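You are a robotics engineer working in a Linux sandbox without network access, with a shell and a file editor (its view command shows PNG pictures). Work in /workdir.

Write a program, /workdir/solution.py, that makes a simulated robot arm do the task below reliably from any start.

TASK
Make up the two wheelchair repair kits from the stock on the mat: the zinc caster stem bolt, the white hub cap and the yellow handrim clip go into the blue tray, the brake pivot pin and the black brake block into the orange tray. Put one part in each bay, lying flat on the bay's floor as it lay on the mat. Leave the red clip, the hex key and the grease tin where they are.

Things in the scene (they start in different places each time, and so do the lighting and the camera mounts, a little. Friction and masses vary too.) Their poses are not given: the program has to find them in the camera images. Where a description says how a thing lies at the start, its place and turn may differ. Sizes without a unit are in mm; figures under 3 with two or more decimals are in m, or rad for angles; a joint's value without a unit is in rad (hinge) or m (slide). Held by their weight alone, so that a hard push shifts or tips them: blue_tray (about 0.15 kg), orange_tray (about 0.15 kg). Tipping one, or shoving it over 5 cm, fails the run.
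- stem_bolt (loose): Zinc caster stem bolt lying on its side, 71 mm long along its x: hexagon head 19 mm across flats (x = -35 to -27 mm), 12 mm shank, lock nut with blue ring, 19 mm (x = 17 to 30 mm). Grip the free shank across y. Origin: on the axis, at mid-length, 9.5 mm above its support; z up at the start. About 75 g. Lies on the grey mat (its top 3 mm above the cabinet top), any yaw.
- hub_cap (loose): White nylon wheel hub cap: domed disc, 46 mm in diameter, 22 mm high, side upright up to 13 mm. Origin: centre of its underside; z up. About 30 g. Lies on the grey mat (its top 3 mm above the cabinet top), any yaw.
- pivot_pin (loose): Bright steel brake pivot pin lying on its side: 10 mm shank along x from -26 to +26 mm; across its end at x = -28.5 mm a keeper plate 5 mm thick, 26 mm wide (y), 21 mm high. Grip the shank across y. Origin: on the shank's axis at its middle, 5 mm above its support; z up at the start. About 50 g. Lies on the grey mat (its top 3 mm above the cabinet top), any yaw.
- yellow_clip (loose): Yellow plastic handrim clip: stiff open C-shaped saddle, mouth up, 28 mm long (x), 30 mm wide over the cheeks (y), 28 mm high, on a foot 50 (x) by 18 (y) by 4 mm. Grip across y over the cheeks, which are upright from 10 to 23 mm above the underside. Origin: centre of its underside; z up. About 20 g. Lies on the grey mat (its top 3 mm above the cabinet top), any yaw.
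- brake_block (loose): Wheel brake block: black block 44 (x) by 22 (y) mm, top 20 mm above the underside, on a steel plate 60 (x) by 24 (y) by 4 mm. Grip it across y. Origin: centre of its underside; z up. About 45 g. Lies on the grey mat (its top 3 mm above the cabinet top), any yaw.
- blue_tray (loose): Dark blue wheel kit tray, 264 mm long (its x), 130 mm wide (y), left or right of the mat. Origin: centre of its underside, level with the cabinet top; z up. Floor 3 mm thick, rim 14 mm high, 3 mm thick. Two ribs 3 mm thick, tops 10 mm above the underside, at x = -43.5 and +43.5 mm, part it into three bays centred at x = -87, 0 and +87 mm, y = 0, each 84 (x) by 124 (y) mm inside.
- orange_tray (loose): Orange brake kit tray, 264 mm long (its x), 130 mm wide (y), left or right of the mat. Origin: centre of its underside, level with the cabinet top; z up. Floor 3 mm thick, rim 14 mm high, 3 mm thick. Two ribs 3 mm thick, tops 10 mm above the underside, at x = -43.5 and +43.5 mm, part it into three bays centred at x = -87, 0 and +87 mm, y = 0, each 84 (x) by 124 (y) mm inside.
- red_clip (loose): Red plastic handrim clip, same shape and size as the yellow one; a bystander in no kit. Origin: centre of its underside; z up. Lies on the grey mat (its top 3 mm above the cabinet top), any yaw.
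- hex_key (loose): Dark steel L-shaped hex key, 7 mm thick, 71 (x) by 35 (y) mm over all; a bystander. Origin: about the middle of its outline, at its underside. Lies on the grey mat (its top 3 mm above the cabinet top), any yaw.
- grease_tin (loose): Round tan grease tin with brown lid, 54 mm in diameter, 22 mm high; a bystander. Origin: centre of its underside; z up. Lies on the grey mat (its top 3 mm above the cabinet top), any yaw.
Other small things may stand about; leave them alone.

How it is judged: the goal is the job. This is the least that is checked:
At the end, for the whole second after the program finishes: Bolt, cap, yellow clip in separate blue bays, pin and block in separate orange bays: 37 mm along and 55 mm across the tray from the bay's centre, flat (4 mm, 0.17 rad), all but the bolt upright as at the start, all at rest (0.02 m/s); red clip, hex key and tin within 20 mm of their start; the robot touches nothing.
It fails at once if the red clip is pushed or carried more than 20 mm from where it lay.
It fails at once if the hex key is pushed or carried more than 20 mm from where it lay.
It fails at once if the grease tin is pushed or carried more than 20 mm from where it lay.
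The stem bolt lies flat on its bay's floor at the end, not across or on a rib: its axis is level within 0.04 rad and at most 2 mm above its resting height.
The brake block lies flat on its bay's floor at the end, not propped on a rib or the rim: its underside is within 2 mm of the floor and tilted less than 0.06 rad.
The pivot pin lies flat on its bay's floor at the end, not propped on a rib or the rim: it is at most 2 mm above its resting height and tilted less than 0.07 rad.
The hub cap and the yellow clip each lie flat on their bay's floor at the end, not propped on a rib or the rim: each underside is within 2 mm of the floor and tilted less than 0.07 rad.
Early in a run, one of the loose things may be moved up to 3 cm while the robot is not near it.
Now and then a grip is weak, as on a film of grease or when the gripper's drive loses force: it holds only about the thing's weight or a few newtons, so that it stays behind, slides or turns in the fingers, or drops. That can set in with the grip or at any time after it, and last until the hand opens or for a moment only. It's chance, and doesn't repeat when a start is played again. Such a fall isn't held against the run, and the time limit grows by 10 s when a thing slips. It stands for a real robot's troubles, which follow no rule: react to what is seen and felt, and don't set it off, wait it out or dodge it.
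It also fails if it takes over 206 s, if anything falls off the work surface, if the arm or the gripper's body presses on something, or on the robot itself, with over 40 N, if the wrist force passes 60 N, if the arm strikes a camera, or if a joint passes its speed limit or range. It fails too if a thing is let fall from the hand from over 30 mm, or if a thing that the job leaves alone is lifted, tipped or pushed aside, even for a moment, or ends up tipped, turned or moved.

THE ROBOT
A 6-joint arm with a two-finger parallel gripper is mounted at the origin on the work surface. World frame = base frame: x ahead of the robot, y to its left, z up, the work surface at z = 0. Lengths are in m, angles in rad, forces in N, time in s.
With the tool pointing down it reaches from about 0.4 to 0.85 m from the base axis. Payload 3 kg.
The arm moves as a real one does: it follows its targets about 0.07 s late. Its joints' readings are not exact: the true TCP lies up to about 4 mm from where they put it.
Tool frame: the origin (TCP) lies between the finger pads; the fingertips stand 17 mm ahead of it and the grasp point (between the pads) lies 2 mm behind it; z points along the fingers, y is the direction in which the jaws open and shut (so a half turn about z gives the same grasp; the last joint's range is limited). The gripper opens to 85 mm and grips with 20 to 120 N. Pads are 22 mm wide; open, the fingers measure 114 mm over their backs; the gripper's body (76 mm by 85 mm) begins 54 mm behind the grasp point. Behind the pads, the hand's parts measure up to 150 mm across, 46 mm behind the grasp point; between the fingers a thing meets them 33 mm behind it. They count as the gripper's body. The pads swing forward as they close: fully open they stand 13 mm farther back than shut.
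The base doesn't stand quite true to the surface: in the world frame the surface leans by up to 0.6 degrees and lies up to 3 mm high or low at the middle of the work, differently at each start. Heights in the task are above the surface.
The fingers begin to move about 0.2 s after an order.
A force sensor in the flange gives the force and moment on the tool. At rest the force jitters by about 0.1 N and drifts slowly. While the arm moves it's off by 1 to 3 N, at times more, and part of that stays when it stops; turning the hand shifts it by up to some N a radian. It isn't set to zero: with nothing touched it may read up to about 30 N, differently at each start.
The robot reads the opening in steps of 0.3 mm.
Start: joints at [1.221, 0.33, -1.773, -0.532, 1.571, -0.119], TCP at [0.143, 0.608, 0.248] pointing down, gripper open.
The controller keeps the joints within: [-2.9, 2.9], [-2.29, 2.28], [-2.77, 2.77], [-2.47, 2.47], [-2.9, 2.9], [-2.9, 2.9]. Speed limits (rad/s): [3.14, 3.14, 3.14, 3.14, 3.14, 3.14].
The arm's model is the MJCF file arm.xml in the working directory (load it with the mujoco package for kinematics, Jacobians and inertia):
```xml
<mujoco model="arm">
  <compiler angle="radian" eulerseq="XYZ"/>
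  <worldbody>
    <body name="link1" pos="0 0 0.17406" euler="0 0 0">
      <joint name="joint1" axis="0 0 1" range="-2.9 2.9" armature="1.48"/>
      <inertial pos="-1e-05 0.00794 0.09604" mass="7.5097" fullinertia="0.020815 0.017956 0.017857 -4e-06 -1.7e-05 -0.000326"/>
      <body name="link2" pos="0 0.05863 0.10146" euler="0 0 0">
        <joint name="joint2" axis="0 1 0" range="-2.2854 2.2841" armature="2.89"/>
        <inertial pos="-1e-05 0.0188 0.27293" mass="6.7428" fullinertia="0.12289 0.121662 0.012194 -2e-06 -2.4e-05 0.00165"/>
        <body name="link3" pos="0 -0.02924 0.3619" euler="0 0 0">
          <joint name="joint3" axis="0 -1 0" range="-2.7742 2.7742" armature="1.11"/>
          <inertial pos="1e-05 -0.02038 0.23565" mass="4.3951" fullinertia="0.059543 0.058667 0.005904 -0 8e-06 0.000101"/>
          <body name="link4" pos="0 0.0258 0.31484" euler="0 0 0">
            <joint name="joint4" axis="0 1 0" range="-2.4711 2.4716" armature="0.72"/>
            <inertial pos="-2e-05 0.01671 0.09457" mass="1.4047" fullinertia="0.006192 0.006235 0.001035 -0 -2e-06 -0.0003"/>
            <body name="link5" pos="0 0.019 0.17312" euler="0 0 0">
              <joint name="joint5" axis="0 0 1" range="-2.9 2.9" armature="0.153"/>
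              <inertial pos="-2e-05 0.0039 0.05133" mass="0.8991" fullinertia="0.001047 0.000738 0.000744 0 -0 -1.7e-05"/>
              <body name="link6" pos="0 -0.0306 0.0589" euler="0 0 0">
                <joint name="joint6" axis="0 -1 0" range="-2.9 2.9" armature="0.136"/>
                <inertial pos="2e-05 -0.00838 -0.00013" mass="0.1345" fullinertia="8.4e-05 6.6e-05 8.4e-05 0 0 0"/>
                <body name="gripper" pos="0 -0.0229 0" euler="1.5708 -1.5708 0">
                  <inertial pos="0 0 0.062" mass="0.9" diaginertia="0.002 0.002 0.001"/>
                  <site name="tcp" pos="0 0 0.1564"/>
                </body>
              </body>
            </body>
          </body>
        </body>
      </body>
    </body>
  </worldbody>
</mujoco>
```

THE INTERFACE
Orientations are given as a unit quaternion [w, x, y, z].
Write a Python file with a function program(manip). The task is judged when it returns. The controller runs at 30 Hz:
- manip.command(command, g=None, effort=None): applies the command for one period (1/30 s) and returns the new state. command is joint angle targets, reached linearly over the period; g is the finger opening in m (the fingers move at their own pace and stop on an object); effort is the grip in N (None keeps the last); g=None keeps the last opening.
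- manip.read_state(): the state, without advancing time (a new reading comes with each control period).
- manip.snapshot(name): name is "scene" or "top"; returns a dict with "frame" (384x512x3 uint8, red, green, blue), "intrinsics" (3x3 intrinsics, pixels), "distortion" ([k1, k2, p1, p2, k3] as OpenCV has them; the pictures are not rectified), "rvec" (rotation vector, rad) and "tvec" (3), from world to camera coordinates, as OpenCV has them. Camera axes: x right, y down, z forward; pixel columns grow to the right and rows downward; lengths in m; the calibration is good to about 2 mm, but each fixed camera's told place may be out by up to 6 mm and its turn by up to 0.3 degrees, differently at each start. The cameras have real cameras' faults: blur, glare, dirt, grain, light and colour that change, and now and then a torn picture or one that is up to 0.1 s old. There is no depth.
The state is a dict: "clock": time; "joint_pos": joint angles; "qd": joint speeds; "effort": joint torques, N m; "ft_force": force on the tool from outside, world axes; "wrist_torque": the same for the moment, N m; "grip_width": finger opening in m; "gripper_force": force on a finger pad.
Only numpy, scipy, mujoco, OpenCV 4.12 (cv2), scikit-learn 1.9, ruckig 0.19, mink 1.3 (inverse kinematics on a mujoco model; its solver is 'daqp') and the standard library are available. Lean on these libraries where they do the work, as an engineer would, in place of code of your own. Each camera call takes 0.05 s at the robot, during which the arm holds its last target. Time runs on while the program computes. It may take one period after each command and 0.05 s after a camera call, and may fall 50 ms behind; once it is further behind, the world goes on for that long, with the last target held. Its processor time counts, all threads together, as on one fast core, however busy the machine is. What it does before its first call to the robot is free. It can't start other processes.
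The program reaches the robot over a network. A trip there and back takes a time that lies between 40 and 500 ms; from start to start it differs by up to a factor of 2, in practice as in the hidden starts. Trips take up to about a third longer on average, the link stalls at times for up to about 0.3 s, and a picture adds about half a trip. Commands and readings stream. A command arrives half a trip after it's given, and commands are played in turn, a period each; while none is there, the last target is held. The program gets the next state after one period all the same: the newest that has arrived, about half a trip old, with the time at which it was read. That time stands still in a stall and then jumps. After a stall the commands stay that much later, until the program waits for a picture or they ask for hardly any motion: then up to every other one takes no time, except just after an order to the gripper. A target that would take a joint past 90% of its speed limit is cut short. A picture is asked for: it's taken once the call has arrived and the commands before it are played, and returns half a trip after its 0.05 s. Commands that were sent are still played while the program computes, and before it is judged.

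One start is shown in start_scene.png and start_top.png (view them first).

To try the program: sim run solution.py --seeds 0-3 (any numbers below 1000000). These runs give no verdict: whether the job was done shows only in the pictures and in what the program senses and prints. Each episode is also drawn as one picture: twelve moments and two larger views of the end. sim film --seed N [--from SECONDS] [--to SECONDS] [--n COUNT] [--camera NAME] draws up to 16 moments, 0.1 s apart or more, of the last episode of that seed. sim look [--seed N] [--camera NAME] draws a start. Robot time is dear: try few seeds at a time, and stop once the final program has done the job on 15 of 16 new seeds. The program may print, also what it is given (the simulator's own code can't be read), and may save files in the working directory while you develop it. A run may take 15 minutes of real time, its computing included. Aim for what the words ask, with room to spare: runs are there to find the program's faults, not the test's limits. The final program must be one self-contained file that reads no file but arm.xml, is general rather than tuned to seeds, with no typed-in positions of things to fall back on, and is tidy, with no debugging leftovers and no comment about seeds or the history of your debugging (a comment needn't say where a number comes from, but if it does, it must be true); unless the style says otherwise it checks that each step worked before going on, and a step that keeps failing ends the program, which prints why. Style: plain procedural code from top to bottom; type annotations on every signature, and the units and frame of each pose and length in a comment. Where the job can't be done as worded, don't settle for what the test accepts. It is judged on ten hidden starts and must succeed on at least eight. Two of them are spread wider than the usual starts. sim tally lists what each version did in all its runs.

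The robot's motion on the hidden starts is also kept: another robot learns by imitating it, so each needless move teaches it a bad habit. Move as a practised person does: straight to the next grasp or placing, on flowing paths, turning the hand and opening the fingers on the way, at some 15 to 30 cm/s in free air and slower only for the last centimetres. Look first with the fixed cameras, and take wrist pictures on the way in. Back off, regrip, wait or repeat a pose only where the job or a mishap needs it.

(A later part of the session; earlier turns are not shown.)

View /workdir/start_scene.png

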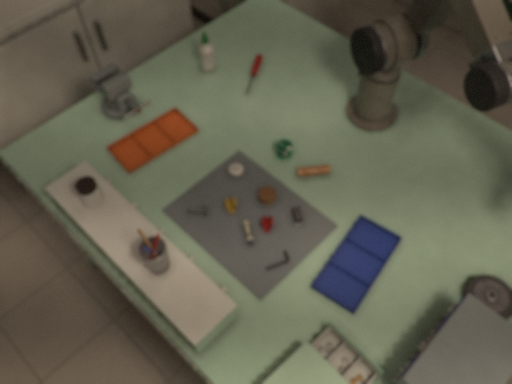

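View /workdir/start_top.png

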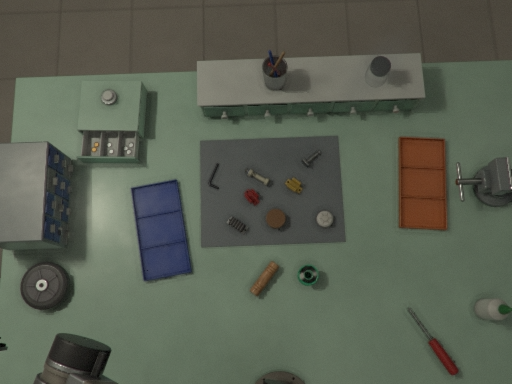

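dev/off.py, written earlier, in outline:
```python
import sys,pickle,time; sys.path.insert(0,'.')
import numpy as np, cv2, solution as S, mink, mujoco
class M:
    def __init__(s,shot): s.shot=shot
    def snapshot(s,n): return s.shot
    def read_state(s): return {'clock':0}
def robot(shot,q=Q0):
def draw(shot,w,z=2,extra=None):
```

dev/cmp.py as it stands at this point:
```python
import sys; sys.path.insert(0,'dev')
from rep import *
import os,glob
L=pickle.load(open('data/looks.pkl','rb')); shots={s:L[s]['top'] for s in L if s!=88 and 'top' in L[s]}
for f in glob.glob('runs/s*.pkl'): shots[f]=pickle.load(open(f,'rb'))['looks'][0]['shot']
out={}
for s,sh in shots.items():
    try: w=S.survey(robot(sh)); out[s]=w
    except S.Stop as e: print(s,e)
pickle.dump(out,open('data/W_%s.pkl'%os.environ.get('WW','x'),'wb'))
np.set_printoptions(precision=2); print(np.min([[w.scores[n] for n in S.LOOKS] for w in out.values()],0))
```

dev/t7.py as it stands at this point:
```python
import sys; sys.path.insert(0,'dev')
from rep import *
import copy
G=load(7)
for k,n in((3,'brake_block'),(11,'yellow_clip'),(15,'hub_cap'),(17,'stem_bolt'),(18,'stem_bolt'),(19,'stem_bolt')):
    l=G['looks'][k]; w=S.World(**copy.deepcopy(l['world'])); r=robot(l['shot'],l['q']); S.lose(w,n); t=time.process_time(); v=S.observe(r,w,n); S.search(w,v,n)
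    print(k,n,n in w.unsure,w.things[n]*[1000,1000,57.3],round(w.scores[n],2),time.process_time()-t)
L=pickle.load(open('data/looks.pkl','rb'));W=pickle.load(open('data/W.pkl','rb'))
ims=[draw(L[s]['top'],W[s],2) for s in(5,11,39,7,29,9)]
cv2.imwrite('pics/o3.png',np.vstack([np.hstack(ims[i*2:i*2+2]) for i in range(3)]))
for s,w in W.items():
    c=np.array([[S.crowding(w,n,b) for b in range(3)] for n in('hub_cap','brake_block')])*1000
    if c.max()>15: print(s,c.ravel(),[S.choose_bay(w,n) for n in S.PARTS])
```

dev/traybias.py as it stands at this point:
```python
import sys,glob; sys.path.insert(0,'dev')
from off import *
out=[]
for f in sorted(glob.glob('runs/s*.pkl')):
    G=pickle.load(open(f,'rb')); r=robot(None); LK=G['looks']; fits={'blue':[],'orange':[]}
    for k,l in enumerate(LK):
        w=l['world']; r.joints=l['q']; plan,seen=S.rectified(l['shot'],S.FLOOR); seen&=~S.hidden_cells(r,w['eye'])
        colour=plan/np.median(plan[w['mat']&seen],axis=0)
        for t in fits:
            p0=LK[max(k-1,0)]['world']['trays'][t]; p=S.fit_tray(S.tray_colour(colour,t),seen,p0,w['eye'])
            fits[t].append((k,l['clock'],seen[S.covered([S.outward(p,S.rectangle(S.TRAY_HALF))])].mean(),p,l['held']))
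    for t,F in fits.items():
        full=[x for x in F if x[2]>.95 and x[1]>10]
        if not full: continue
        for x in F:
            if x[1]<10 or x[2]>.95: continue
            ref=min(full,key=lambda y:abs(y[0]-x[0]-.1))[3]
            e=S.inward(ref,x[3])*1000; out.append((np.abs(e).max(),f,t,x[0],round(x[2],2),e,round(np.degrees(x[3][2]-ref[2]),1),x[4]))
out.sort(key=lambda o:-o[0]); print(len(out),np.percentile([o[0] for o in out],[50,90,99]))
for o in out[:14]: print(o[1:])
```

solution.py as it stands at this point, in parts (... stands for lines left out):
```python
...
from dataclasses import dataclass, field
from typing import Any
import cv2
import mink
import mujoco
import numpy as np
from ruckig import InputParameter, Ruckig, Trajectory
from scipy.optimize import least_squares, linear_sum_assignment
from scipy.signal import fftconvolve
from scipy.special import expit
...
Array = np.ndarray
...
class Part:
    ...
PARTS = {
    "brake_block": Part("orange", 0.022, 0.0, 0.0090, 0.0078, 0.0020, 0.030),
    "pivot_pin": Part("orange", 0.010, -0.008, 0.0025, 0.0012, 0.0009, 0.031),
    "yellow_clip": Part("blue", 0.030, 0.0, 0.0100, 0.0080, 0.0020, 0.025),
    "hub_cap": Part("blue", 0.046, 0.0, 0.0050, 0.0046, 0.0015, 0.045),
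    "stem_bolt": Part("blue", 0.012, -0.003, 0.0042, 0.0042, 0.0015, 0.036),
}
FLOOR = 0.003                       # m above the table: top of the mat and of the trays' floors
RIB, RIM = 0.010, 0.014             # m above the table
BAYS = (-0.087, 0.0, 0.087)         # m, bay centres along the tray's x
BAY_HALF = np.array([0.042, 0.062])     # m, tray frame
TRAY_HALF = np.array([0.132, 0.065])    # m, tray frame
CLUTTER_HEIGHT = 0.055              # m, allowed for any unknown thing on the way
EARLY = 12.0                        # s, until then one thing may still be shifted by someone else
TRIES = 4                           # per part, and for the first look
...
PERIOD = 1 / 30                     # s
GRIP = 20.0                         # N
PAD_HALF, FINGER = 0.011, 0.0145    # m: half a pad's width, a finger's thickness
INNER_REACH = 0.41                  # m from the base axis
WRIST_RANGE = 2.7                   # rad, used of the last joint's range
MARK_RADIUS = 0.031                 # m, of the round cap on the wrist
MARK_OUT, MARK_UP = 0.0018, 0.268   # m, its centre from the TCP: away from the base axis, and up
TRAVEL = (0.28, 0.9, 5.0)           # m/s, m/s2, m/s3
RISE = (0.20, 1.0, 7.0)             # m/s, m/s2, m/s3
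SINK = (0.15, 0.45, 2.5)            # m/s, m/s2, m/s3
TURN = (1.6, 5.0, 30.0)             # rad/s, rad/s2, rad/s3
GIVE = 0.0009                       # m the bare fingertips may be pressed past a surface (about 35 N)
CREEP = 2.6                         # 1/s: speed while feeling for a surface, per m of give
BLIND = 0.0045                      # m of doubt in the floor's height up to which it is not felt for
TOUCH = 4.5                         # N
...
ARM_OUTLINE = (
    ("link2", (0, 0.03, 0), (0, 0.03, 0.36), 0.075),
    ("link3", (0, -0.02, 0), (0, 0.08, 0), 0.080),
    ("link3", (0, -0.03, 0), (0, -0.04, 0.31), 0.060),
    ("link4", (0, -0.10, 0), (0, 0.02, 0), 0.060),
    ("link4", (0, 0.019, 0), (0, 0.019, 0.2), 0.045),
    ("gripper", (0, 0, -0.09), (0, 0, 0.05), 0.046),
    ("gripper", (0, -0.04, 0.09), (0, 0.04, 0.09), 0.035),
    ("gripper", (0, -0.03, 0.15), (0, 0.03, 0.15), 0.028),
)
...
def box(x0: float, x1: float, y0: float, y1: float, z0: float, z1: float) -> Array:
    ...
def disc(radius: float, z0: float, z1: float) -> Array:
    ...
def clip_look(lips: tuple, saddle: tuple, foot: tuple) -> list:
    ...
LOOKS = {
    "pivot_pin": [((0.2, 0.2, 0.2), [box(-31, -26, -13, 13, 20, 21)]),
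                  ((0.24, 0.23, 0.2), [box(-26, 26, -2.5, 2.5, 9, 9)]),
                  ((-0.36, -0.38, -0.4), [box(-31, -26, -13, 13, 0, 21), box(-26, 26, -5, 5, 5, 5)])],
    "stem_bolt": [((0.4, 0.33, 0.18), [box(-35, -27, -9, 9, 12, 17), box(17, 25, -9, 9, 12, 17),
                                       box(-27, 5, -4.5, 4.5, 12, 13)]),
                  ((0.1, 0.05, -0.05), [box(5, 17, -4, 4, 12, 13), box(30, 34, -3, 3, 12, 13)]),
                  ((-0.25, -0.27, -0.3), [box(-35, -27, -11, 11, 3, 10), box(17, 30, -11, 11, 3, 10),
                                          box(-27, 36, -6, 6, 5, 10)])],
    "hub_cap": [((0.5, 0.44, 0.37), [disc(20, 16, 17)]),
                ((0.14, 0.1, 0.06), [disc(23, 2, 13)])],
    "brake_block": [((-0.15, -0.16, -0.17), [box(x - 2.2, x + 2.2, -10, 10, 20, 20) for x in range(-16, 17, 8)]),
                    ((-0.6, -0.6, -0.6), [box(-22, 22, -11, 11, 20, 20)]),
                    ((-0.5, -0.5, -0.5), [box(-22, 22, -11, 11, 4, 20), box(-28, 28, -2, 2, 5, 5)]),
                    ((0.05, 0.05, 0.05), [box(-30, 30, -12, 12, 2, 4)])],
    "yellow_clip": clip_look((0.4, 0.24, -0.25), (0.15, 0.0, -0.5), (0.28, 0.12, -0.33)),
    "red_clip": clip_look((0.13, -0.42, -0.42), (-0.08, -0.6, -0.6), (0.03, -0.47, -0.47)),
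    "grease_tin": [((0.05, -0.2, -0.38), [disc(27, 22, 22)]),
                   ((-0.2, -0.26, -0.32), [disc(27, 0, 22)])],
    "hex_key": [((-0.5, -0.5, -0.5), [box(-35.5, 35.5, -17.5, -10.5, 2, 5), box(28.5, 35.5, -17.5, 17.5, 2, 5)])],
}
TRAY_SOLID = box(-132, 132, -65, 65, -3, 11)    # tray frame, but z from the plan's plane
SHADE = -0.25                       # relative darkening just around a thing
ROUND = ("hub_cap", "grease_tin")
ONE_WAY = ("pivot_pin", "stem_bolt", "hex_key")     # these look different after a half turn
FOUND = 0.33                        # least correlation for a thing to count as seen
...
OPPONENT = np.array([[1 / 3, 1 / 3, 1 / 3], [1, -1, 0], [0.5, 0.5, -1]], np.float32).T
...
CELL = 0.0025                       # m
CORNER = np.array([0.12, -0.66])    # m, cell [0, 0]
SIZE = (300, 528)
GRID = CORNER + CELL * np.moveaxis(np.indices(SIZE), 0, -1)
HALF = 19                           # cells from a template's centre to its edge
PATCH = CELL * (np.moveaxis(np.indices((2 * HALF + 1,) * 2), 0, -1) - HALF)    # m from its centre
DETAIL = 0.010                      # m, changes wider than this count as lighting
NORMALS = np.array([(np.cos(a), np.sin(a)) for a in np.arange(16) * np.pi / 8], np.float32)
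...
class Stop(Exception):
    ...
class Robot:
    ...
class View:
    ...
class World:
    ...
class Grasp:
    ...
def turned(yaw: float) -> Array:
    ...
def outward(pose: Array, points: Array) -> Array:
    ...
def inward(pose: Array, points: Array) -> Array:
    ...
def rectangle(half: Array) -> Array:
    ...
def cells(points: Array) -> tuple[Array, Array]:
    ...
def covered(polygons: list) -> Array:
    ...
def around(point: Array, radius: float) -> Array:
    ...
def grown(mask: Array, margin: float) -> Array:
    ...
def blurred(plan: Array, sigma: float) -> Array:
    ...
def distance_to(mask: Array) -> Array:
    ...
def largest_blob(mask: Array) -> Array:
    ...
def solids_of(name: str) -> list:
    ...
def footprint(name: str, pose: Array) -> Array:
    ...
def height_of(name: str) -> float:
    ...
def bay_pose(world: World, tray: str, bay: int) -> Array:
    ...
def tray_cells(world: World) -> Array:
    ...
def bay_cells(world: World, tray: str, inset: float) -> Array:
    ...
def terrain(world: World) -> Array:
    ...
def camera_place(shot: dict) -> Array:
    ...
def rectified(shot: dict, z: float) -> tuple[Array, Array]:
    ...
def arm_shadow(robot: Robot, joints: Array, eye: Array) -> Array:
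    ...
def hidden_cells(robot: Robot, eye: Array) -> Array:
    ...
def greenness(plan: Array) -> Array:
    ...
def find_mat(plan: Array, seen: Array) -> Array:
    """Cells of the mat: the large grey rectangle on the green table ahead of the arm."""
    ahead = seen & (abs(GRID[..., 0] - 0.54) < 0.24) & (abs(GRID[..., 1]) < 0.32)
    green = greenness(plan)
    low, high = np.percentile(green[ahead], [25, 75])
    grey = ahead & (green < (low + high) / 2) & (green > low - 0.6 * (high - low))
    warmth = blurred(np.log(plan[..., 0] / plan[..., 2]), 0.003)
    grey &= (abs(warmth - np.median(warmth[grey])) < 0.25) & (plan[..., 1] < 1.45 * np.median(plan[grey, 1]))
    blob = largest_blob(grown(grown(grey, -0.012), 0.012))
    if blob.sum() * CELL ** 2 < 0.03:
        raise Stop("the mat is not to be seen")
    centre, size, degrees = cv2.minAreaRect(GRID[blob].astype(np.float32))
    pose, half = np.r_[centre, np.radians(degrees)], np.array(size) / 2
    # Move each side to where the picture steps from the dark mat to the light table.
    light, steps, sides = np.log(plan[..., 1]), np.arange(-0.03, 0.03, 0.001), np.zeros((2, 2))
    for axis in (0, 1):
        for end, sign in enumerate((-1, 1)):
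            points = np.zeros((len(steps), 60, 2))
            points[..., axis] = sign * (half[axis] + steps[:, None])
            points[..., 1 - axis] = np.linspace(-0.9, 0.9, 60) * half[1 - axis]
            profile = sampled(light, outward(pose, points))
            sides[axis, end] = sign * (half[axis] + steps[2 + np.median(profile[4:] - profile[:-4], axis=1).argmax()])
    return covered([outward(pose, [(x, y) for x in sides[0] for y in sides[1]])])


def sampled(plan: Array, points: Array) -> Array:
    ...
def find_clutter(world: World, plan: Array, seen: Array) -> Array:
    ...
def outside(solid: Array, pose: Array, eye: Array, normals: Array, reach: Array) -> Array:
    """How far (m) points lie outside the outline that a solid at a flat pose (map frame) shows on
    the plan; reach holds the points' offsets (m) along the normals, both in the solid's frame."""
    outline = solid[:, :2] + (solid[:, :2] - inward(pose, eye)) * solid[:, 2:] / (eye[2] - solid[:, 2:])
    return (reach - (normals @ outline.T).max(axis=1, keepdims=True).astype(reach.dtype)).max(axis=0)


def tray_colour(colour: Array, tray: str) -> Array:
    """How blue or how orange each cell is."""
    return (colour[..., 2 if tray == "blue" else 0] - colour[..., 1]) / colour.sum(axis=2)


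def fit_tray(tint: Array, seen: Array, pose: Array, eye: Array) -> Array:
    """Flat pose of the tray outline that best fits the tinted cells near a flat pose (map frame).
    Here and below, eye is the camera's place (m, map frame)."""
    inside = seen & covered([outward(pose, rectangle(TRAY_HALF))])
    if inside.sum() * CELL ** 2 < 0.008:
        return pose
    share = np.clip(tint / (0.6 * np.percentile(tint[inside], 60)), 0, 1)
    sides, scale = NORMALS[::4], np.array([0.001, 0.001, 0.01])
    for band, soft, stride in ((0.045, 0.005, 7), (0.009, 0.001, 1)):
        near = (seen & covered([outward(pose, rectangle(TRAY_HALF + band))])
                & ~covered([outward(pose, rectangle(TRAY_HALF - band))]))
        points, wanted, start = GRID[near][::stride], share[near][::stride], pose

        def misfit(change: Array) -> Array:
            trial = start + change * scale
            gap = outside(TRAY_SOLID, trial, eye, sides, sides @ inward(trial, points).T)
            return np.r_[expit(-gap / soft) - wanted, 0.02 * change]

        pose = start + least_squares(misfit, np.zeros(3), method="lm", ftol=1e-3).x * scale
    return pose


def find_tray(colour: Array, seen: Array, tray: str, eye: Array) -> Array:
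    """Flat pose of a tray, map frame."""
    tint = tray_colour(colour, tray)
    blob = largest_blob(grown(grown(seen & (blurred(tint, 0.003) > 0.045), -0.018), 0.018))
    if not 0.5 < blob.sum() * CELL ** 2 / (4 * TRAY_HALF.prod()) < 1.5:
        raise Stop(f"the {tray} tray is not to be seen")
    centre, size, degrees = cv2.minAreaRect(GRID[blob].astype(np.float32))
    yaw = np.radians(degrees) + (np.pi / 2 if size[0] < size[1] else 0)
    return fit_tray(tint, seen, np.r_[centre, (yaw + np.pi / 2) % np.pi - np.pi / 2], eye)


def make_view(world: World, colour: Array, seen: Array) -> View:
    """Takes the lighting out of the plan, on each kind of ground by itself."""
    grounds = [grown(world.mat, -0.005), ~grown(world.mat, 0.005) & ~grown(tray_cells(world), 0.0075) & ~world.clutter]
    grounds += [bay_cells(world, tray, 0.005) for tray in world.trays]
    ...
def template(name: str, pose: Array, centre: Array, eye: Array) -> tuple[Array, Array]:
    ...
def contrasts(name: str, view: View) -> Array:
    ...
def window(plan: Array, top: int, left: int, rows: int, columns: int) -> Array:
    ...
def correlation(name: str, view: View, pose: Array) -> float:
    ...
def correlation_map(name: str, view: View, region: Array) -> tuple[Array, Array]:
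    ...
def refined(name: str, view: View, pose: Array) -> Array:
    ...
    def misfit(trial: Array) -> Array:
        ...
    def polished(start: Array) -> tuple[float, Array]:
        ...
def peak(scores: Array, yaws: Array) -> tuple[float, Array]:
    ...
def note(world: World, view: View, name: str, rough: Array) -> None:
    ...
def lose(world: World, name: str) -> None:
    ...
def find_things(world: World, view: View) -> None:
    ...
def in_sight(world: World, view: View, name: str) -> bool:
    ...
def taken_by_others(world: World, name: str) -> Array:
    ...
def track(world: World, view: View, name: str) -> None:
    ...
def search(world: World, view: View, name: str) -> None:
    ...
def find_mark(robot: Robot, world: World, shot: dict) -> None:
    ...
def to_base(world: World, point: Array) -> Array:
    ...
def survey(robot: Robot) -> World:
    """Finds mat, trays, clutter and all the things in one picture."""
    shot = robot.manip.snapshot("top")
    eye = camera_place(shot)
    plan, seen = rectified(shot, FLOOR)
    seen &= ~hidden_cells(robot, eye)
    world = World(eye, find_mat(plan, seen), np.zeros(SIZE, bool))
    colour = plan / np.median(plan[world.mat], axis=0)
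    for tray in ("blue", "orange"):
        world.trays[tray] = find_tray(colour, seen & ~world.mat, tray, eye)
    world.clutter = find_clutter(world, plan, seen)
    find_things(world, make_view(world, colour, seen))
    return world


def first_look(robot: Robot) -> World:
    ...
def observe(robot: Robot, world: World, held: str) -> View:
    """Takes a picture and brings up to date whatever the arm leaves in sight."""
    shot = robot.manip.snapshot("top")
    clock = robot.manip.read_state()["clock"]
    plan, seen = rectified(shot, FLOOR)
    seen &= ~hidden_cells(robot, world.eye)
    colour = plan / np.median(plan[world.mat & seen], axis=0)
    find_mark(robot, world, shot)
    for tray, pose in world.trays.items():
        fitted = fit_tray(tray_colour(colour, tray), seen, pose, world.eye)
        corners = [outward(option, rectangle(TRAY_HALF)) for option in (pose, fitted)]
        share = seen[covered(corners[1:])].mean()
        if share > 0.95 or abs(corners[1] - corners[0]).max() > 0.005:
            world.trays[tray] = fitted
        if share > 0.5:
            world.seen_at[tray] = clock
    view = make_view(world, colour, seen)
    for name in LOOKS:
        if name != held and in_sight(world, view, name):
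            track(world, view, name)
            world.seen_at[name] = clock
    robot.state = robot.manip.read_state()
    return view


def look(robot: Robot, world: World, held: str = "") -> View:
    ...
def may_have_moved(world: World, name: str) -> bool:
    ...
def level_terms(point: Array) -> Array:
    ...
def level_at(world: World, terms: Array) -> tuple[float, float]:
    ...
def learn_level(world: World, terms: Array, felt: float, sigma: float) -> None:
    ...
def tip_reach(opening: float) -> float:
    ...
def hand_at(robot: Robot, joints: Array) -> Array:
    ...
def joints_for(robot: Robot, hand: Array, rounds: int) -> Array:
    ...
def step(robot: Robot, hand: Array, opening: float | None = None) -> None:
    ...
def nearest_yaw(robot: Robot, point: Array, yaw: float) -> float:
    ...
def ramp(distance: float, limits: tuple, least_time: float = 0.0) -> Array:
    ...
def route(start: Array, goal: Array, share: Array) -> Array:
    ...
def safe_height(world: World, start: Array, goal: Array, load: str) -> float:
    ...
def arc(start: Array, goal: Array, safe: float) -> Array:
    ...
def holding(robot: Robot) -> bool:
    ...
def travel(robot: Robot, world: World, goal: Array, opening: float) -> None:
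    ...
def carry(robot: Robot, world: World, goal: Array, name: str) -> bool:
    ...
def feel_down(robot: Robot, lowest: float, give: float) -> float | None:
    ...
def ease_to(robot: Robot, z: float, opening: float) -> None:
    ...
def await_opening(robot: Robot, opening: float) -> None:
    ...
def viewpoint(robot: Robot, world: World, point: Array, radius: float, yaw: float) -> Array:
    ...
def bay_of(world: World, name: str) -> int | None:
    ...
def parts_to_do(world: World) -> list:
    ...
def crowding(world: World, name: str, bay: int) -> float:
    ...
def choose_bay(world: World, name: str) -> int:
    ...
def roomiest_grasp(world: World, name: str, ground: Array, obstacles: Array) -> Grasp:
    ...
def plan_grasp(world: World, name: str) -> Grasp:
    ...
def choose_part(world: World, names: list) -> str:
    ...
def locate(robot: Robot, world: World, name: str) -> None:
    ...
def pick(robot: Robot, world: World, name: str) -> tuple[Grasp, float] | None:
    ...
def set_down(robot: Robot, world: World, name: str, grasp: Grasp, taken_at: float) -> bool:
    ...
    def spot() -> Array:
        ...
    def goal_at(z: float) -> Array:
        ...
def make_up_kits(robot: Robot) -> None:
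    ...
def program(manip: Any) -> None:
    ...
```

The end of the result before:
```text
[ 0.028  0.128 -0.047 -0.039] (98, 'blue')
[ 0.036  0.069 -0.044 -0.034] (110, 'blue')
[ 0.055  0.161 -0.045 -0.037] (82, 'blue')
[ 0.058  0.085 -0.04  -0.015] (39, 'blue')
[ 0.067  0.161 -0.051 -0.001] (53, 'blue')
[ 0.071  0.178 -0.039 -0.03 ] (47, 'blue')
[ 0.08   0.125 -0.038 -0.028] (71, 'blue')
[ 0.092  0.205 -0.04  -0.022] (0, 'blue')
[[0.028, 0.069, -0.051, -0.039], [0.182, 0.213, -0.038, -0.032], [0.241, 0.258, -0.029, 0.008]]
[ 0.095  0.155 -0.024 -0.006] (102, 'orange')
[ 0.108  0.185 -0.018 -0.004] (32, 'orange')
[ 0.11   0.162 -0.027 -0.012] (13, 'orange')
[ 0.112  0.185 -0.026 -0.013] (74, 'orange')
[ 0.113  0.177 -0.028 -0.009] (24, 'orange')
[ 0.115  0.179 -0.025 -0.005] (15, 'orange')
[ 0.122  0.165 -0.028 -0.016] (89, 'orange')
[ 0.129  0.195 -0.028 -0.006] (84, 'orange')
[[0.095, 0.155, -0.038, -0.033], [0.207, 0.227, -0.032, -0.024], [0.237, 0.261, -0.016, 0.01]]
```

```bash
cd /workdir && cp solution.py dev/sol_v10.py && python - <<'P'
s=open('solution.py').read()
def rep(a,b,n=1):
    global s
    assert s.count(a)==n,(a,s.count(a))
    s=s.replace(a,b)
rep('''def tray_colour(colour: Array, tray: str) -> Array:
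    """How blue or how orange each cell is."""
    return (colour[..., 2 if tray == "blue" else 0] - colour[..., 1]) / colour.sum(axis=2)
''','''def tray_colour(world: World, colour: Array, tray: str) -> Array:
    """How much bluer or more orange each cell is than the bare mat or table."""
    tint = (colour[..., 2 if tray == "blue" else 0] - colour[..., 1]) / colour.sum(axis=2)
    return tint - np.where(world.mat, 0.0, np.median(tint[::5, ::5]))
''')
rep('''    share = np.clip(tint / (0.6 * np.percentile(tint[inside], 60)), 0, 1)
''','''    weight = np.maximum(tint, 0) * inside
    nearby = (blurred(weight * tint, 0.02) + 1e-5) / (blurred(weight, 0.02) + 5e-5)     # glare fades the tint
    share = np.clip(tint / (0.8 * nearby), 0, 1)
''')
rep('''def find_tray(colour: Array, seen: Array, tray: str, eye: Array) -> Array:
    """Flat pose of a tray, map frame."""
    tint = tray_colour(colour, tray)
    blob = largest_blob(grown(grown(seen & (blurred(tint, 0.003) > 0.045), -0.018), 0.018))
    if not 0.5 < blob.sum() * CELL ** 2 / (4 * TRAY_HALF.prod()) < 1.5:
        raise Stop(f"the {tray} tray is not to be seen")
    centre, size, degrees = cv2.minAreaRect(GRID[blob].astype(np.float32))
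    yaw = np.radians(degrees) + (np.pi / 2 if size[0] < size[1] else 0)
    return fit_tray(tint, seen, np.r_[centre, (yaw + np.pi / 2) % np.pi - np.pi / 2], eye)
''','''def find_tray(world: World, colour: Array, seen: Array, tray: str) -> Array:
    """Flat pose (map frame) of a tray: the tinted patch of about its size."""
    tint, area = tray_colour(world, colour, tray), 4 * TRAY_HALF.prod() / CELL ** 2
    smooth = blurred(tint, 0.003) * (seen & ~world.mat)
    blobs = [largest_blob(grown(grown(smooth > least, -0.018), 0.018)) for least in (0.085, 0.06, 0.04, 0.025)]
    blob = min(blobs, key=lambda cut: abs(cut.sum() - area))
    if not 0.5 < blob.sum() / area < 1.5:
        raise Stop(f"the {tray} tray is not to be seen")
    centre, size, degrees = cv2.minAreaRect(GRID[blob].astype(np.float32))
    yaw = np.radians(degrees) + (np.pi / 2 if size[0] < size[1] else 0)
    return fit_tray(tint, seen, np.r_[centre, (yaw + np.pi / 2) % np.pi - np.pi / 2], world.eye)
''')
rep("find_tray(colour, seen & ~world.mat, tray, eye)","find_tray(world, colour, seen, tray)")
rep("fit_tray(tray_colour(colour, tray),","fit_tray(tray_colour(world, colour, tray),")
open('solution.py','w').write(s)
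P
sed -i 's/S.tray_colour(colour,t)/S.tray_colour(S.World(**w),colour,t)/' dev/traybias.py; OMP_NUM_THREADS=1 python dev/traybias.py
cat > dev/trayglare2.py <<'P'
import sys,glob; sys.path.insert(0,'dev')
from off import *
import sol_v10 as O
L=pickle.load(open('data/looks.pkl','rb')); W=pickle.load(open('data/W.pkl','rb')); rng=np.random.default_rng(0)
R={}
for s,w in W.items():
    plan0,seen=S.rectified(L[s]['top'],S.FLOOR); seen&=~S.hidden_cells(robot(None),w.eye); m=np.median(plan0[w.mat],axis=0)
    for t in w.trays:
        ref=S.find_tray(w,plan0/m,seen,t); R.setdefault((t,'old-new'),[]).append((abs(S.inward(ref,w.trays[t])).max()*1000,s))
        for amp in (1,2.5):
            c=ref[:2]+rng.normal(0,.08,2); g=amp*np.exp(-((S.GRID-c)**2).sum(2)/2/.12**2)[...,None]
            plan=np.minimum(255,m*((plan0/m)**2.2+g)**(1/2.2)).astype(np.float32); colour=plan/np.median(plan[w.mat],axis=0)
            start=ref+np.r_[rng.uniform(-.021,.021,2),0]; part=seen&~S.around(S.outward(ref,[-.13,0]),.1)
            for name,f,ff in (('old',lambda:O.find_tray(colour,seen&~w.mat,t,w.eye),lambda:O.fit_tray(O.tray_colour(colour,t),part,start,w.eye)),
                           ('new',lambda:S.find_tray(w,colour,seen,t),lambda:S.fit_tray(S.tray_colour(w,colour,t),part,start,w.eye))):
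                try: e=abs(S.inward(ref,f())).max()*1000
                except Exception: e=99
                R.setdefault((t,amp,'find',name),[]).append((e,s)); R.setdefault((t,amp,'part',name),[]).append((abs(S.inward(ref,ff())).max()*1000,s))
for k in sorted(R,key=str): print(k,np.round(np.percentile([r[0] for r in R[k]],[50,90,97,100]),1),max(R[k])[1])
P
OMP_NUM_THREADS=1 python dev/trayglare2.py
```

```text
83 [0.491 1.323 2.849]
('runs/s6.pkl', 'orange', 6, np.float64(0.36), array([ 4.779, -0.392]), np.float64(-0.2), 'pivot_pin')
('runs/s1.pkl', 'orange', 4, np.float64(0.33), array([2.426, 0.307]), np.float64(0.3), 'pivot_pin')
('runs/s7.pkl', 'blue', 25, np.float64(0.64), array([1.847, 0.614]), np.float64(0.1), '')
('runs/s1.pkl', 'orange', 3, np.float64(0.3), array([1.741, 0.17 ]), np.float64(0.1), 'pivot_pin')
('runs/s1005.pkl', 'blue', 7, np.float64(0.69), array([-1.731,  0.532]), np.float64(-0.2), 'yellow_clip')
('runs/s1005.pkl', 'blue', 9, np.float64(0.36), array([-1.714,  0.572]), np.float64(0.4), 'hub_cap')
('runs/s5.pkl', 'blue', 13, np.float64(0.62), array([-1.693, -0.224]), np.float64(0.1), 'stem_bolt')
('runs/s1005.pkl', 'orange', 5, np.float64(0.27), array([-1.336,  0.673]), np.float64(-0.2), 'pivot_pin')
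('runs/s7.pkl', 'orange', 5, np.float64(0.33), array([1.324, 0.006]), np.float64(0.2), 'brake_block')
('runs/s3.pkl', 'blue', 6, np.float64(0.23), array([-1.317,  0.038]), np.float64(-0.2), 'yellow_clip')
('runs/s5.pkl', 'blue', 14, np.float64(0.46), array([1.042, 1.228]), np.float64(0.2), '')
('runs/s3.pkl', 'orange', 13, np.float64(0.84), array([ 1.178, -0.206]), np.float64(0.2), '')
('runs/s1.pkl', 'orange', 14, np.float64(0.78), array([-0.952, -0.291]), np.float64(0.2), '')
('runs/s7.pkl', 'blue', 11, np.float64(0.57), array([-0.513, -0.922]), np.float64(0.3), '')
('blue', 'old-new') [0.1 0.5 1.4 3. ] 53
('blue', 1, 'find', 'new') [0.4 0.7 0.9 1.5] 82
('blue', 1, 'find', 'old') [ 0.4  0.8  1.2 99. ] 110
('blue', 1, 'part', 'new') [0.6 1.2 1.9 5.6] 82
('blue', 1, 'part', 'old') [0.7 1.8 4.8 8.4] 82
('blue', 2.5, 'find', 'new') [0.6 1.1 1.3 2.2] 83
('blue', 2.5, 'find', 'old') [ 0.7 99.  99.  99. ] 117
('blue', 2.5, 'part', 'new') [ 1.1  2.7  4.6 57.7] 15
('blue', 2.5, 'part', 'old') [0.6 1.4 3.6 8.3] 82
('orange', 'old-new') [0.1 0.4 0.6 0.9] 32
('orange', 1, 'find', 'new') [0.4 0.6 0.8 1. ] 24
('orange', 1, 'find', 'old') [0.5 0.8 0.9 1. ] 15
('orange', 1, 'part', 'new') [0.8 1.5 2.  2.3] 27
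('orange', 1, 'part', 'old') [0.5 0.8 1.  1.6] 82
('orange', 2.5, 'find', 'new') [0.6 1.  1.2 3.7] 11
('orange', 2.5, 'find', 'old') [ 0.7  1.3  1.8 99. ] 11
('orange', 2.5, 'part', 'new') [ 1.4  2.7  3.3 15.2] 11
('orange', 2.5, 'part', 'old') [0.8 1.2 1.5 1.8] 11
```

```bash
cd /workdir && python - <<'P'
s=open('solution.py').read()
a='''    nearby = (blurred(weight * tint, 0.02) + 1e-5) / (blurred(weight, 0.02) + 5e-5)     # glare fades the tint
    share = np.clip(tint / (0.8 * nearby), 0, 1)
'''
b='''    nearby = blurred(weight * tint, 0.02) / (blurred(weight, 0.02) + 1e-6)      # glare fades the tint
    share = np.clip(tint / np.maximum(0.8 * nearby, 0.11), 0, 1)
'''
assert a in s; open('solution.py','w').write(s.replace(a,b))
P
OMP_NUM_THREADS=1 python dev/traybias.py | head -6;  OMP_NUM_THREADS=1 python dev/trayglare2.py | grep -v "'old')"
```

```text
83 [0.491 1.323 7.899]
('runs/s1005.pkl', 'blue', 7, np.float64(0.67), array([-8.066,  0.698]), np.float64(-0.1), 'yellow_clip')
('runs/s1005.pkl', 'blue', 9, np.float64(0.33), array([-7.862,  1.302]), np.float64(0.9), 'hub_cap')
('runs/s6.pkl', 'orange', 6, np.float64(0.36), array([ 4.778, -0.392]), np.float64(-0.2), 'pivot_pin')
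('runs/s1.pkl', 'orange', 4, np.float64(0.33), array([2.426, 0.307]), np.float64(0.3), 'pivot_pin')
('runs/s1005.pkl', 'blue', 11, np.float64(0.23), array([-1.54 ,  2.347]), np.float64(2.6), 'stem_bolt')
('blue', 'old-new') [0.1 0.5 1.  2.9] 53
('blue', 1, 'find', 'new') [0.2 0.4 0.5 1.9] 82
('blue', 1, 'part', 'new') [0.4 1.  2.  8.1] 82
('blue', 2.5, 'find', 'new') [0.5 0.9 1.3 2. ] 11
('blue', 2.5, 'part', 'new') [ 0.7  2.8  5.5 13. ] 82
('orange', 'old-new') [0.1 0.4 0.6 0.9] 32
('orange', 1, 'find', 'new') [0.3 0.6 0.7 1. ] 24
('orange', 1, 'part', 'new') [0.7 1.4 1.7 2.2] 27
('orange', 2.5, 'find', 'new') [0.6 1.1 1.3 1.8] 11
('orange', 2.5, 'part', 'new') [ 0.8  1.4  1.8 22. ] 56
```

```bash
cd /workdir && python - <<'P'
s=open('solution.py').read()
def rep(a,b,n=1):
    global s
    assert s.count(a)==n,(a,s.count(a))
    s=s.replace(a,b)
rep('''    share = np.clip(tint / np.maximum(0.8 * nearby, 0.11), 0, 1)
''','')
rep('''    for band, soft, stride in ((0.045, 0.005, 7), (0.009, 0.001, 1)):
''','''    for band, soft, stride, faintest in ((0.045, 0.005, 7, 0.1), (0.011, 0.001, 1, 0.04)):      # rough, then fine
        share = np.clip(tint / np.maximum(0.8 * nearby, faintest), 0, 1)
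''')
open('solution.py','w').write(s)
P
OMP_NUM_THREADS=1 python dev/traybias.py | head -6;  OMP_NUM_THREADS=1 python dev/trayglare2.py | grep -v "'old')"; OMP_NUM_THREADS=1 python dev/off.py | tail -3; sed -n '/^def tray_colour/,/^def make_view/p' solution.py
```

```text
83 [0.491 1.323 2.849]
('runs/s6.pkl', 'orange', 6, np.float64(0.36), array([ 4.778, -0.392]), np.float64(-0.2), 'pivot_pin')
('runs/s1.pkl', 'orange', 4, np.float64(0.33), array([2.426, 0.306]), np.float64(0.3), 'pivot_pin')
('runs/s1005.pkl', 'blue', 7, np.float64(0.69), array([-1.911,  0.532]), np.float64(-0.2), 'yellow_clip')
('runs/s7.pkl', 'blue', 25, np.float64(0.64), array([1.847, 0.614]), np.float64(0.1), '')
('runs/s1005.pkl', 'blue', 9, np.float64(0.36), array([-1.768,  0.565]), np.float64(0.4), 'hub_cap')
('blue', 'old-new') [0.1 0.5 1.3 3. ] 53
('blue', 1, 'find', 'new') [0.4 0.7 0.9 1.6] 82
('blue', 1, 'part', 'new') [0.6 1.2 1.8 5.6] 82
('blue', 2.5, 'find', 'new') [0.5 1.  1.2 2. ] 83
('blue', 2.5, 'part', 'new') [1.2 2.6 3.7 5.8] 15
('orange', 'old-new') [0.1 0.4 0.6 0.9] 32
('orange', 1, 'find', 'new') [0.4 0.6 0.8 1. ] 24
('orange', 1, 'part', 'new') [0.8 1.5 2.  2.3] 27
('orange', 2.5, 'find', 'new') [0.6 1.  1.2 1.4] 24
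('orange', 2.5, 'part', 'new') [1.4 2.4 3.1 3.4] 78
[ 0.803  0.862  0.888  0.733  0.805  0.831  0.814  0.909 12.    12.    12.    12.    12.     0.811]
[ 0.534  0.781  0.797  0.404  0.714  0.659  0.661  0.753  4.242  7.     4.    11.242  6.     0.688]
[ 0.371  0.266 -0.2  ] [0.629 0.454 0.2  ]
def tray_colour(world: World, colour: Array, tray: str) -> Array:
    """How much bluer or more orange each cell is than the bare mat or table."""
    tint = (colour[..., 2 if tray == "blue" else 0] - colour[..., 1]) / colour.sum(axis=2)
    return tint - np.where(world.mat, 0.0, np.median(tint[::5, ::5]))


def fit_tray(tint: Array, seen: Array, pose: Array, eye: Array) -> Array:
    """Flat pose of the tray outline that best fits the tinted cells near a flat pose (map frame).
    Here and below, eye is the camera's place (m, map frame)."""
    inside = seen & covered([outward(pose, rectangle(TRAY_HALF))])
    if inside.sum() * CELL ** 2 < 0.008:
        return pose
    weight = np.maximum(tint, 0) * inside
    nearby = blurred(weight * tint, 0.02) / (blurred(weight, 0.02) + 1e-6)      # glare fades the tint
    sides, scale = NORMALS[::4], np.array([0.001, 0.001, 0.01])
    for band, soft, stride, faintest in ((0.045, 0.005, 7, 0.1), (0.011, 0.001, 1, 0.04)):      # rough, then fine
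        share = np.clip(tint / np.maximum(0.8 * nearby, faintest), 0, 1)
        near = (seen & covered([outward(pose, rectangle(TRAY_HALF + band))])
                & ~covered([outward(pose, rectangle(TRAY_HALF - band))]))
        points, wanted, start = GRID[near][::stride], share[near][::stride], pose

        def misfit(change: Array) -> Array:
            trial = start + change * scale
            gap = outside(TRAY_SOLID, trial, eye, sides, sides @ inward(trial, points).T)
            return np.r_[expit(-gap / soft) - wanted, 0.02 * change]

        pose = start + least_squares(misfit, np.zeros(3), method="lm", ftol=1e-3).x * scale
    return pose


def find_tray(world: World, colour: Array, seen: Array, tray: str) -> Array:
    """Flat pose (map frame) of a tray: the tinted patch of about its size."""
    tint, area = tray_colour(world, colour, tray), 4 * TRAY_HALF.prod() / CELL ** 2
    smooth = blurred(tint, 0.003) * (seen & ~world.mat)
    blobs = [largest_blob(grown(grown(smooth > least, -0.018), 0.018)) for least in (0.085, 0.06, 0.04, 0.025)]
    blob = min(blobs, key=lambda cut: abs(cut.sum() - area))
    if not 0.5 < blob.sum() / area < 1.5:
        raise Stop(f"the {tray} tray is not to be seen")
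    centre, size, degrees = cv2.minAreaRect(GRID[blob].astype(np.float32))
    yaw = np.radians(degrees) + (np.pi / 2 if size[0] < size[1] else 0)
    return fit_tray(tint, seen, np.r_[centre, (yaw + np.pi / 2) % np.pi - np.pi / 2], world.eye)


def make_view(world: World, colour: Array, seen: Array) -> View:
```

```bash
cd /workdir && cat > dev/matglare.py <<'P'
import sys,glob; sys.path.insert(0,'dev')
from off import *
L=pickle.load(open('data/looks.pkl','rb')); W=pickle.load(open('data/W.pkl','rb')); rng=np.random.default_rng(1)
amp=float(sys.argv[1]); bad=0; ims=[]
for s,w in list(W.items())[:60]:
    sh=dict(L[s]['top']); m=np.median(S.rectified(sh,S.FLOOR)[0][w.mat],axis=0)
    c=np.r_[rng.uniform([.38,-.3],[.75,.3]),0]; uv=cv2.projectPoints(c[None],np.array(sh['rvec']),np.array(sh['tvec']),np.array(sh['intrinsics']),np.array(sh['distortion']))[0].ravel()
    y,x=np.indices((384,512)); g=amp*np.exp(-((x-uv[0])**2+(y-uv[1])**2)/2/42**2)[...,None]
    sh['frame']=np.clip(m*((sh['frame']/m)**2.2+g)**(1/2.2)+rng.normal(0,1.5,(384,512,3)),0,255).astype(np.uint8)
    try: v=S.survey(robot(sh))
    except S.Stop as e: print(s,e); bad+=1; ims.append(sh['frame']); continue
    e={n:np.linalg.norm(v.things[n][:2]-w.things[n][:2])*1000 for n in w.things}; n=max(e,key=e.get)
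    me=(v.mat^w.mat).sum()/w.mat.sum(); te=max(abs(v.trays[t]-w.trays[t])[:2].max() for t in w.trays)*1000
    if e[n]>5 or me>.04 or te>4: print(s,n,round(e[n],1),'mat',round(me,2),'tray',round(te,1)); bad+=1; ims.append(sh['frame'])
print('bad',bad)
if ims: ims=(ims*6)[:6]; cv2.imwrite(f'pics/g{amp}.png',np.vstack([np.hstack(ims[:3]),np.hstack(ims[3:])])[...,::-1])
P
(OMP_NUM_THREADS=1 python dev/matglare.py 1 > /tmp/a.txt &  OMP_NUM_THREADS=1 python dev/matglare.py 2.5 > /tmp/b.txt; wait); cat /tmp/a.txt /tmp/b.txt
```

```text
7 brake_block 0.2 mat 0.23 tray 0.0
11 red_clip 0.2 mat 0.33 tray 0.0
27 red_clip 0.6 mat 0.09 tray 0.1
bad 3
1 red_clip 0.4 mat 0.18 tray 0.3
7 grease_tin 0.3 mat 0.23 tray 0.1
11 yellow_clip 0.7 mat 0.54 tray 0.3
27 grease_tin 0.8 mat 0.25 tray 0.2
28 grease_tin 0.4 mat 0.42 tray 1.5
59 grease_tin 0.6 mat 0.23 tray 0.3
bad 6
```

```bash
cd /workdir && sed -i "s/bad+=1; ims.append(sh\['frame'\])$/bad+=1; ims.append(draw(sh,v,1)[...,::-1])/; s/bad+=1; ims.append(sh\['frame'\]); continue/bad+=1; continue/" dev/matglare.py && OMP_NUM_THREADS=1 python dev/matglare.py 2.5
```

View /workdir/pics/g2.5.png

```text
1 red_clip 0.4 mat 0.18 tray 0.3
7 grease_tin 0.3 mat 0.23 tray 0.1
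11 yellow_clip 0.7 mat 0.54 tray 0.3
27 grease_tin 0.8 mat 0.25 tray 0.2
28 grease_tin 0.4 mat 0.42 tray 1.5
59 grease_tin 0.6 mat 0.23 tray 0.3
bad 6
```

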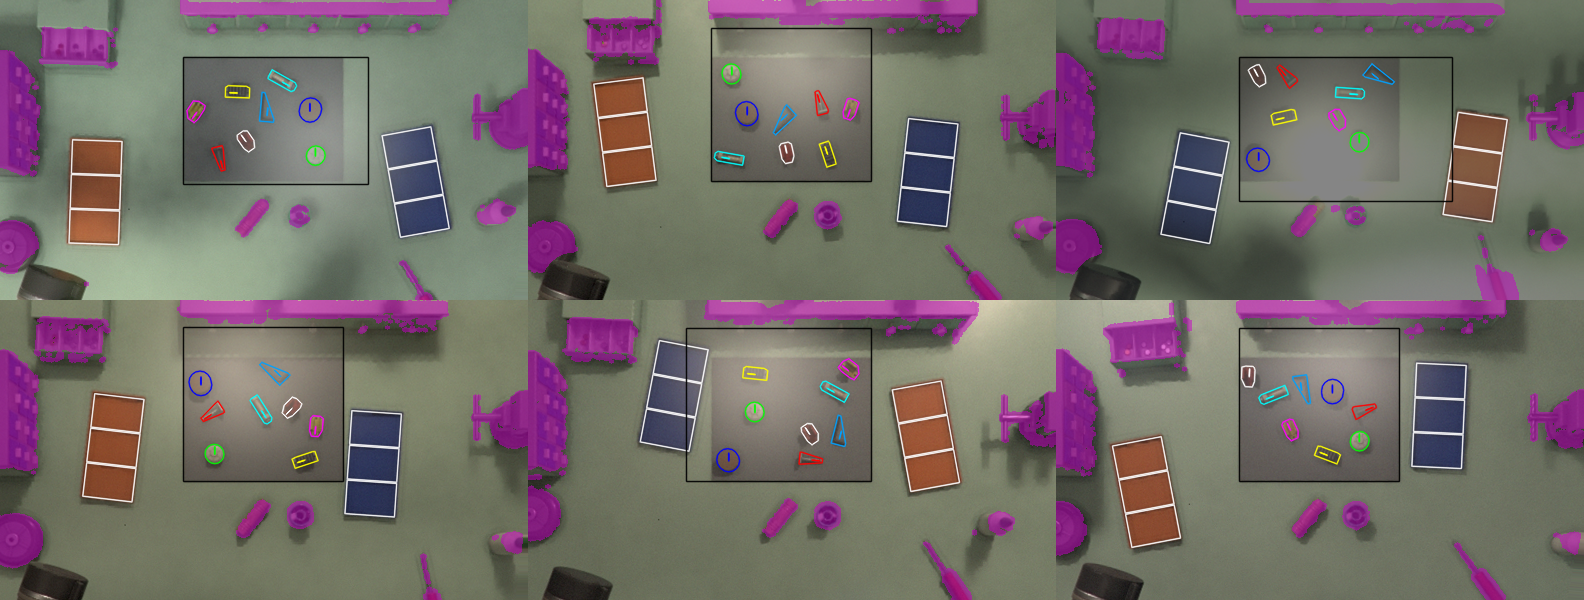

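```bash
cd /workdir && python - <<'P'
s=open('solution.py').read()
def rep(a,b,n=1):
    global s
    assert s.count(a)==n,(a,s.count(a))
    s=s.replace(a,b)
rep('''    # Move each side to where the picture steps from the dark mat to the light table.
    light, steps, sides = np.log(plan[..., 1]), np.arange(-0.03, 0.03, 0.001), np.zeros((2, 2))
''','''    # Glare makes the table grey too, so move each side to the innermost clear step from dark to light.
    light, steps, sides = np.log(plan[..., 1]), np.arange(-0.14, 0.03, 0.001), np.zeros((2, 2))
''')
rep('''            sides[axis, end] = sign * (half[axis] + steps[2 + np.median(profile[4:] - profile[:-4], axis=1).argmax()])
''','''            rise = np.percentile(profile[4:] - profile[:-4], 35, axis=1)
            first = (rise >= 0.35 * rise.max()).argmax()
            sides[axis, end] = sign * (half[axis] + steps[2 + first + rise[first:first + 8].argmax()])
''')
open('solution.py','w').write(s)
P
(OMP_NUM_THREADS=1 python dev/matglare.py 1 > /tmp/a.txt &  OMP_NUM_THREADS=1 python dev/matglare.py 2.5 > /tmp/b.txt; wait); cat /tmp/a.txt /tmp/b.txt; OMP_NUM_THREADS=1 python dev/off.py
```

```text
bad 0
bad 0
0 [ 415. -200.] [725. 200.] [0.784 0.879 0.902 0.459 0.799 0.731 0.808 0.93 ] [12. 12. 12. 12. 12.] 0.92
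23 [ 415. -200.] [725. 200.] [0.821 0.835 0.905 0.455 0.766 0.746 0.811 0.921] [12. 12. 12. 12. 12.] 0.92
36 [ 415. -200.] [725. 200.] [0.756 0.806 0.917 0.404 0.835 0.823 0.677 0.909] [11.242 12.    12.    12.    12.   ] 0.86
39 [ 415. -200.] [725. 200.] [0.818 0.792 0.873 0.452 0.77  0.832 0.727 0.791] [12. 12. 12. 12. 12.] 0.81
41 [ 415. -200.] [725. 200.] [0.874 0.848 0.84  0.467 0.807 0.803 0.661 0.925] [12.    12.    12.    12.     9.242] 0.98
42 [ 415. -200.] [725. 200.] [0.773 0.857 0.922 0.465 0.776 0.836 0.791 0.877] [12. 12. 12. 12. 12.] 0.77
47 [ 415. -200.] [725. 200.] [0.886 0.833 0.91  0.609 0.776 0.793 0.82  0.879] [12.     8.     5.75  12.    11.242] 0.83
62 [ 415. -200.] [725. 200.] [0.794 0.833 0.892 0.856 0.819 0.827 0.848 0.923] [12.  9. 12. 12.  6.] 0.87
67 [ 415. -200.] [725. 200.] [0.761 0.869 0.9   0.783 0.858 0.84  0.807 0.817] [12. 12.  4. 12. 12.] 0.76
68 [ 415. -200.] [725. 200.] [0.803 0.854 0.918 0.641 0.786 0.779 0.775 0.927] [ 4.242 12.     6.25  12.    11.742] 0.78
74 [ 415. -200.] [725. 200.] [0.877 0.852 0.897 0.474 0.812 0.834 0.79  0.873] [12.   11.    9.25 12.   12.  ] 0.76
75 [ 415. -200.] [725. 200.] [0.842 0.847 0.884 0.459 0.806 0.809 0.797 0.924] [ 8.75  12.    12.    11.742 12.   ] 0.83
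106 [ 415. -200.] [725. 200.] [0.796 0.887 0.871 0.795 0.829 0.826 0.806 0.88 ] [12. 12.  5. 12. 12.] 0.79
107 [ 415. -200.] [725. 200.] [0.82  0.871 0.853 0.737 0.856 0.847 0.816 0.922] [11.25 12.    6.   12.   12.  ] 0.78
112 [ 415. -200.] [725. 200.] [0.851 0.867 0.909 0.758 0.778 0.822 0.822 0.907] [12. 12.  5. 12. 12.] 0.82
[ 0.803  0.862  0.888  0.733  0.805  0.831  0.814  0.909 12.    12.    12.    12.    12.     0.839]
[ 0.534  0.781  0.797  0.404  0.714  0.659  0.661  0.753  4.242  7.     4.    11.242  6.     0.718]
[ 0.371  0.266 -0.2  ] [0.629 0.454 0.2  ]
```

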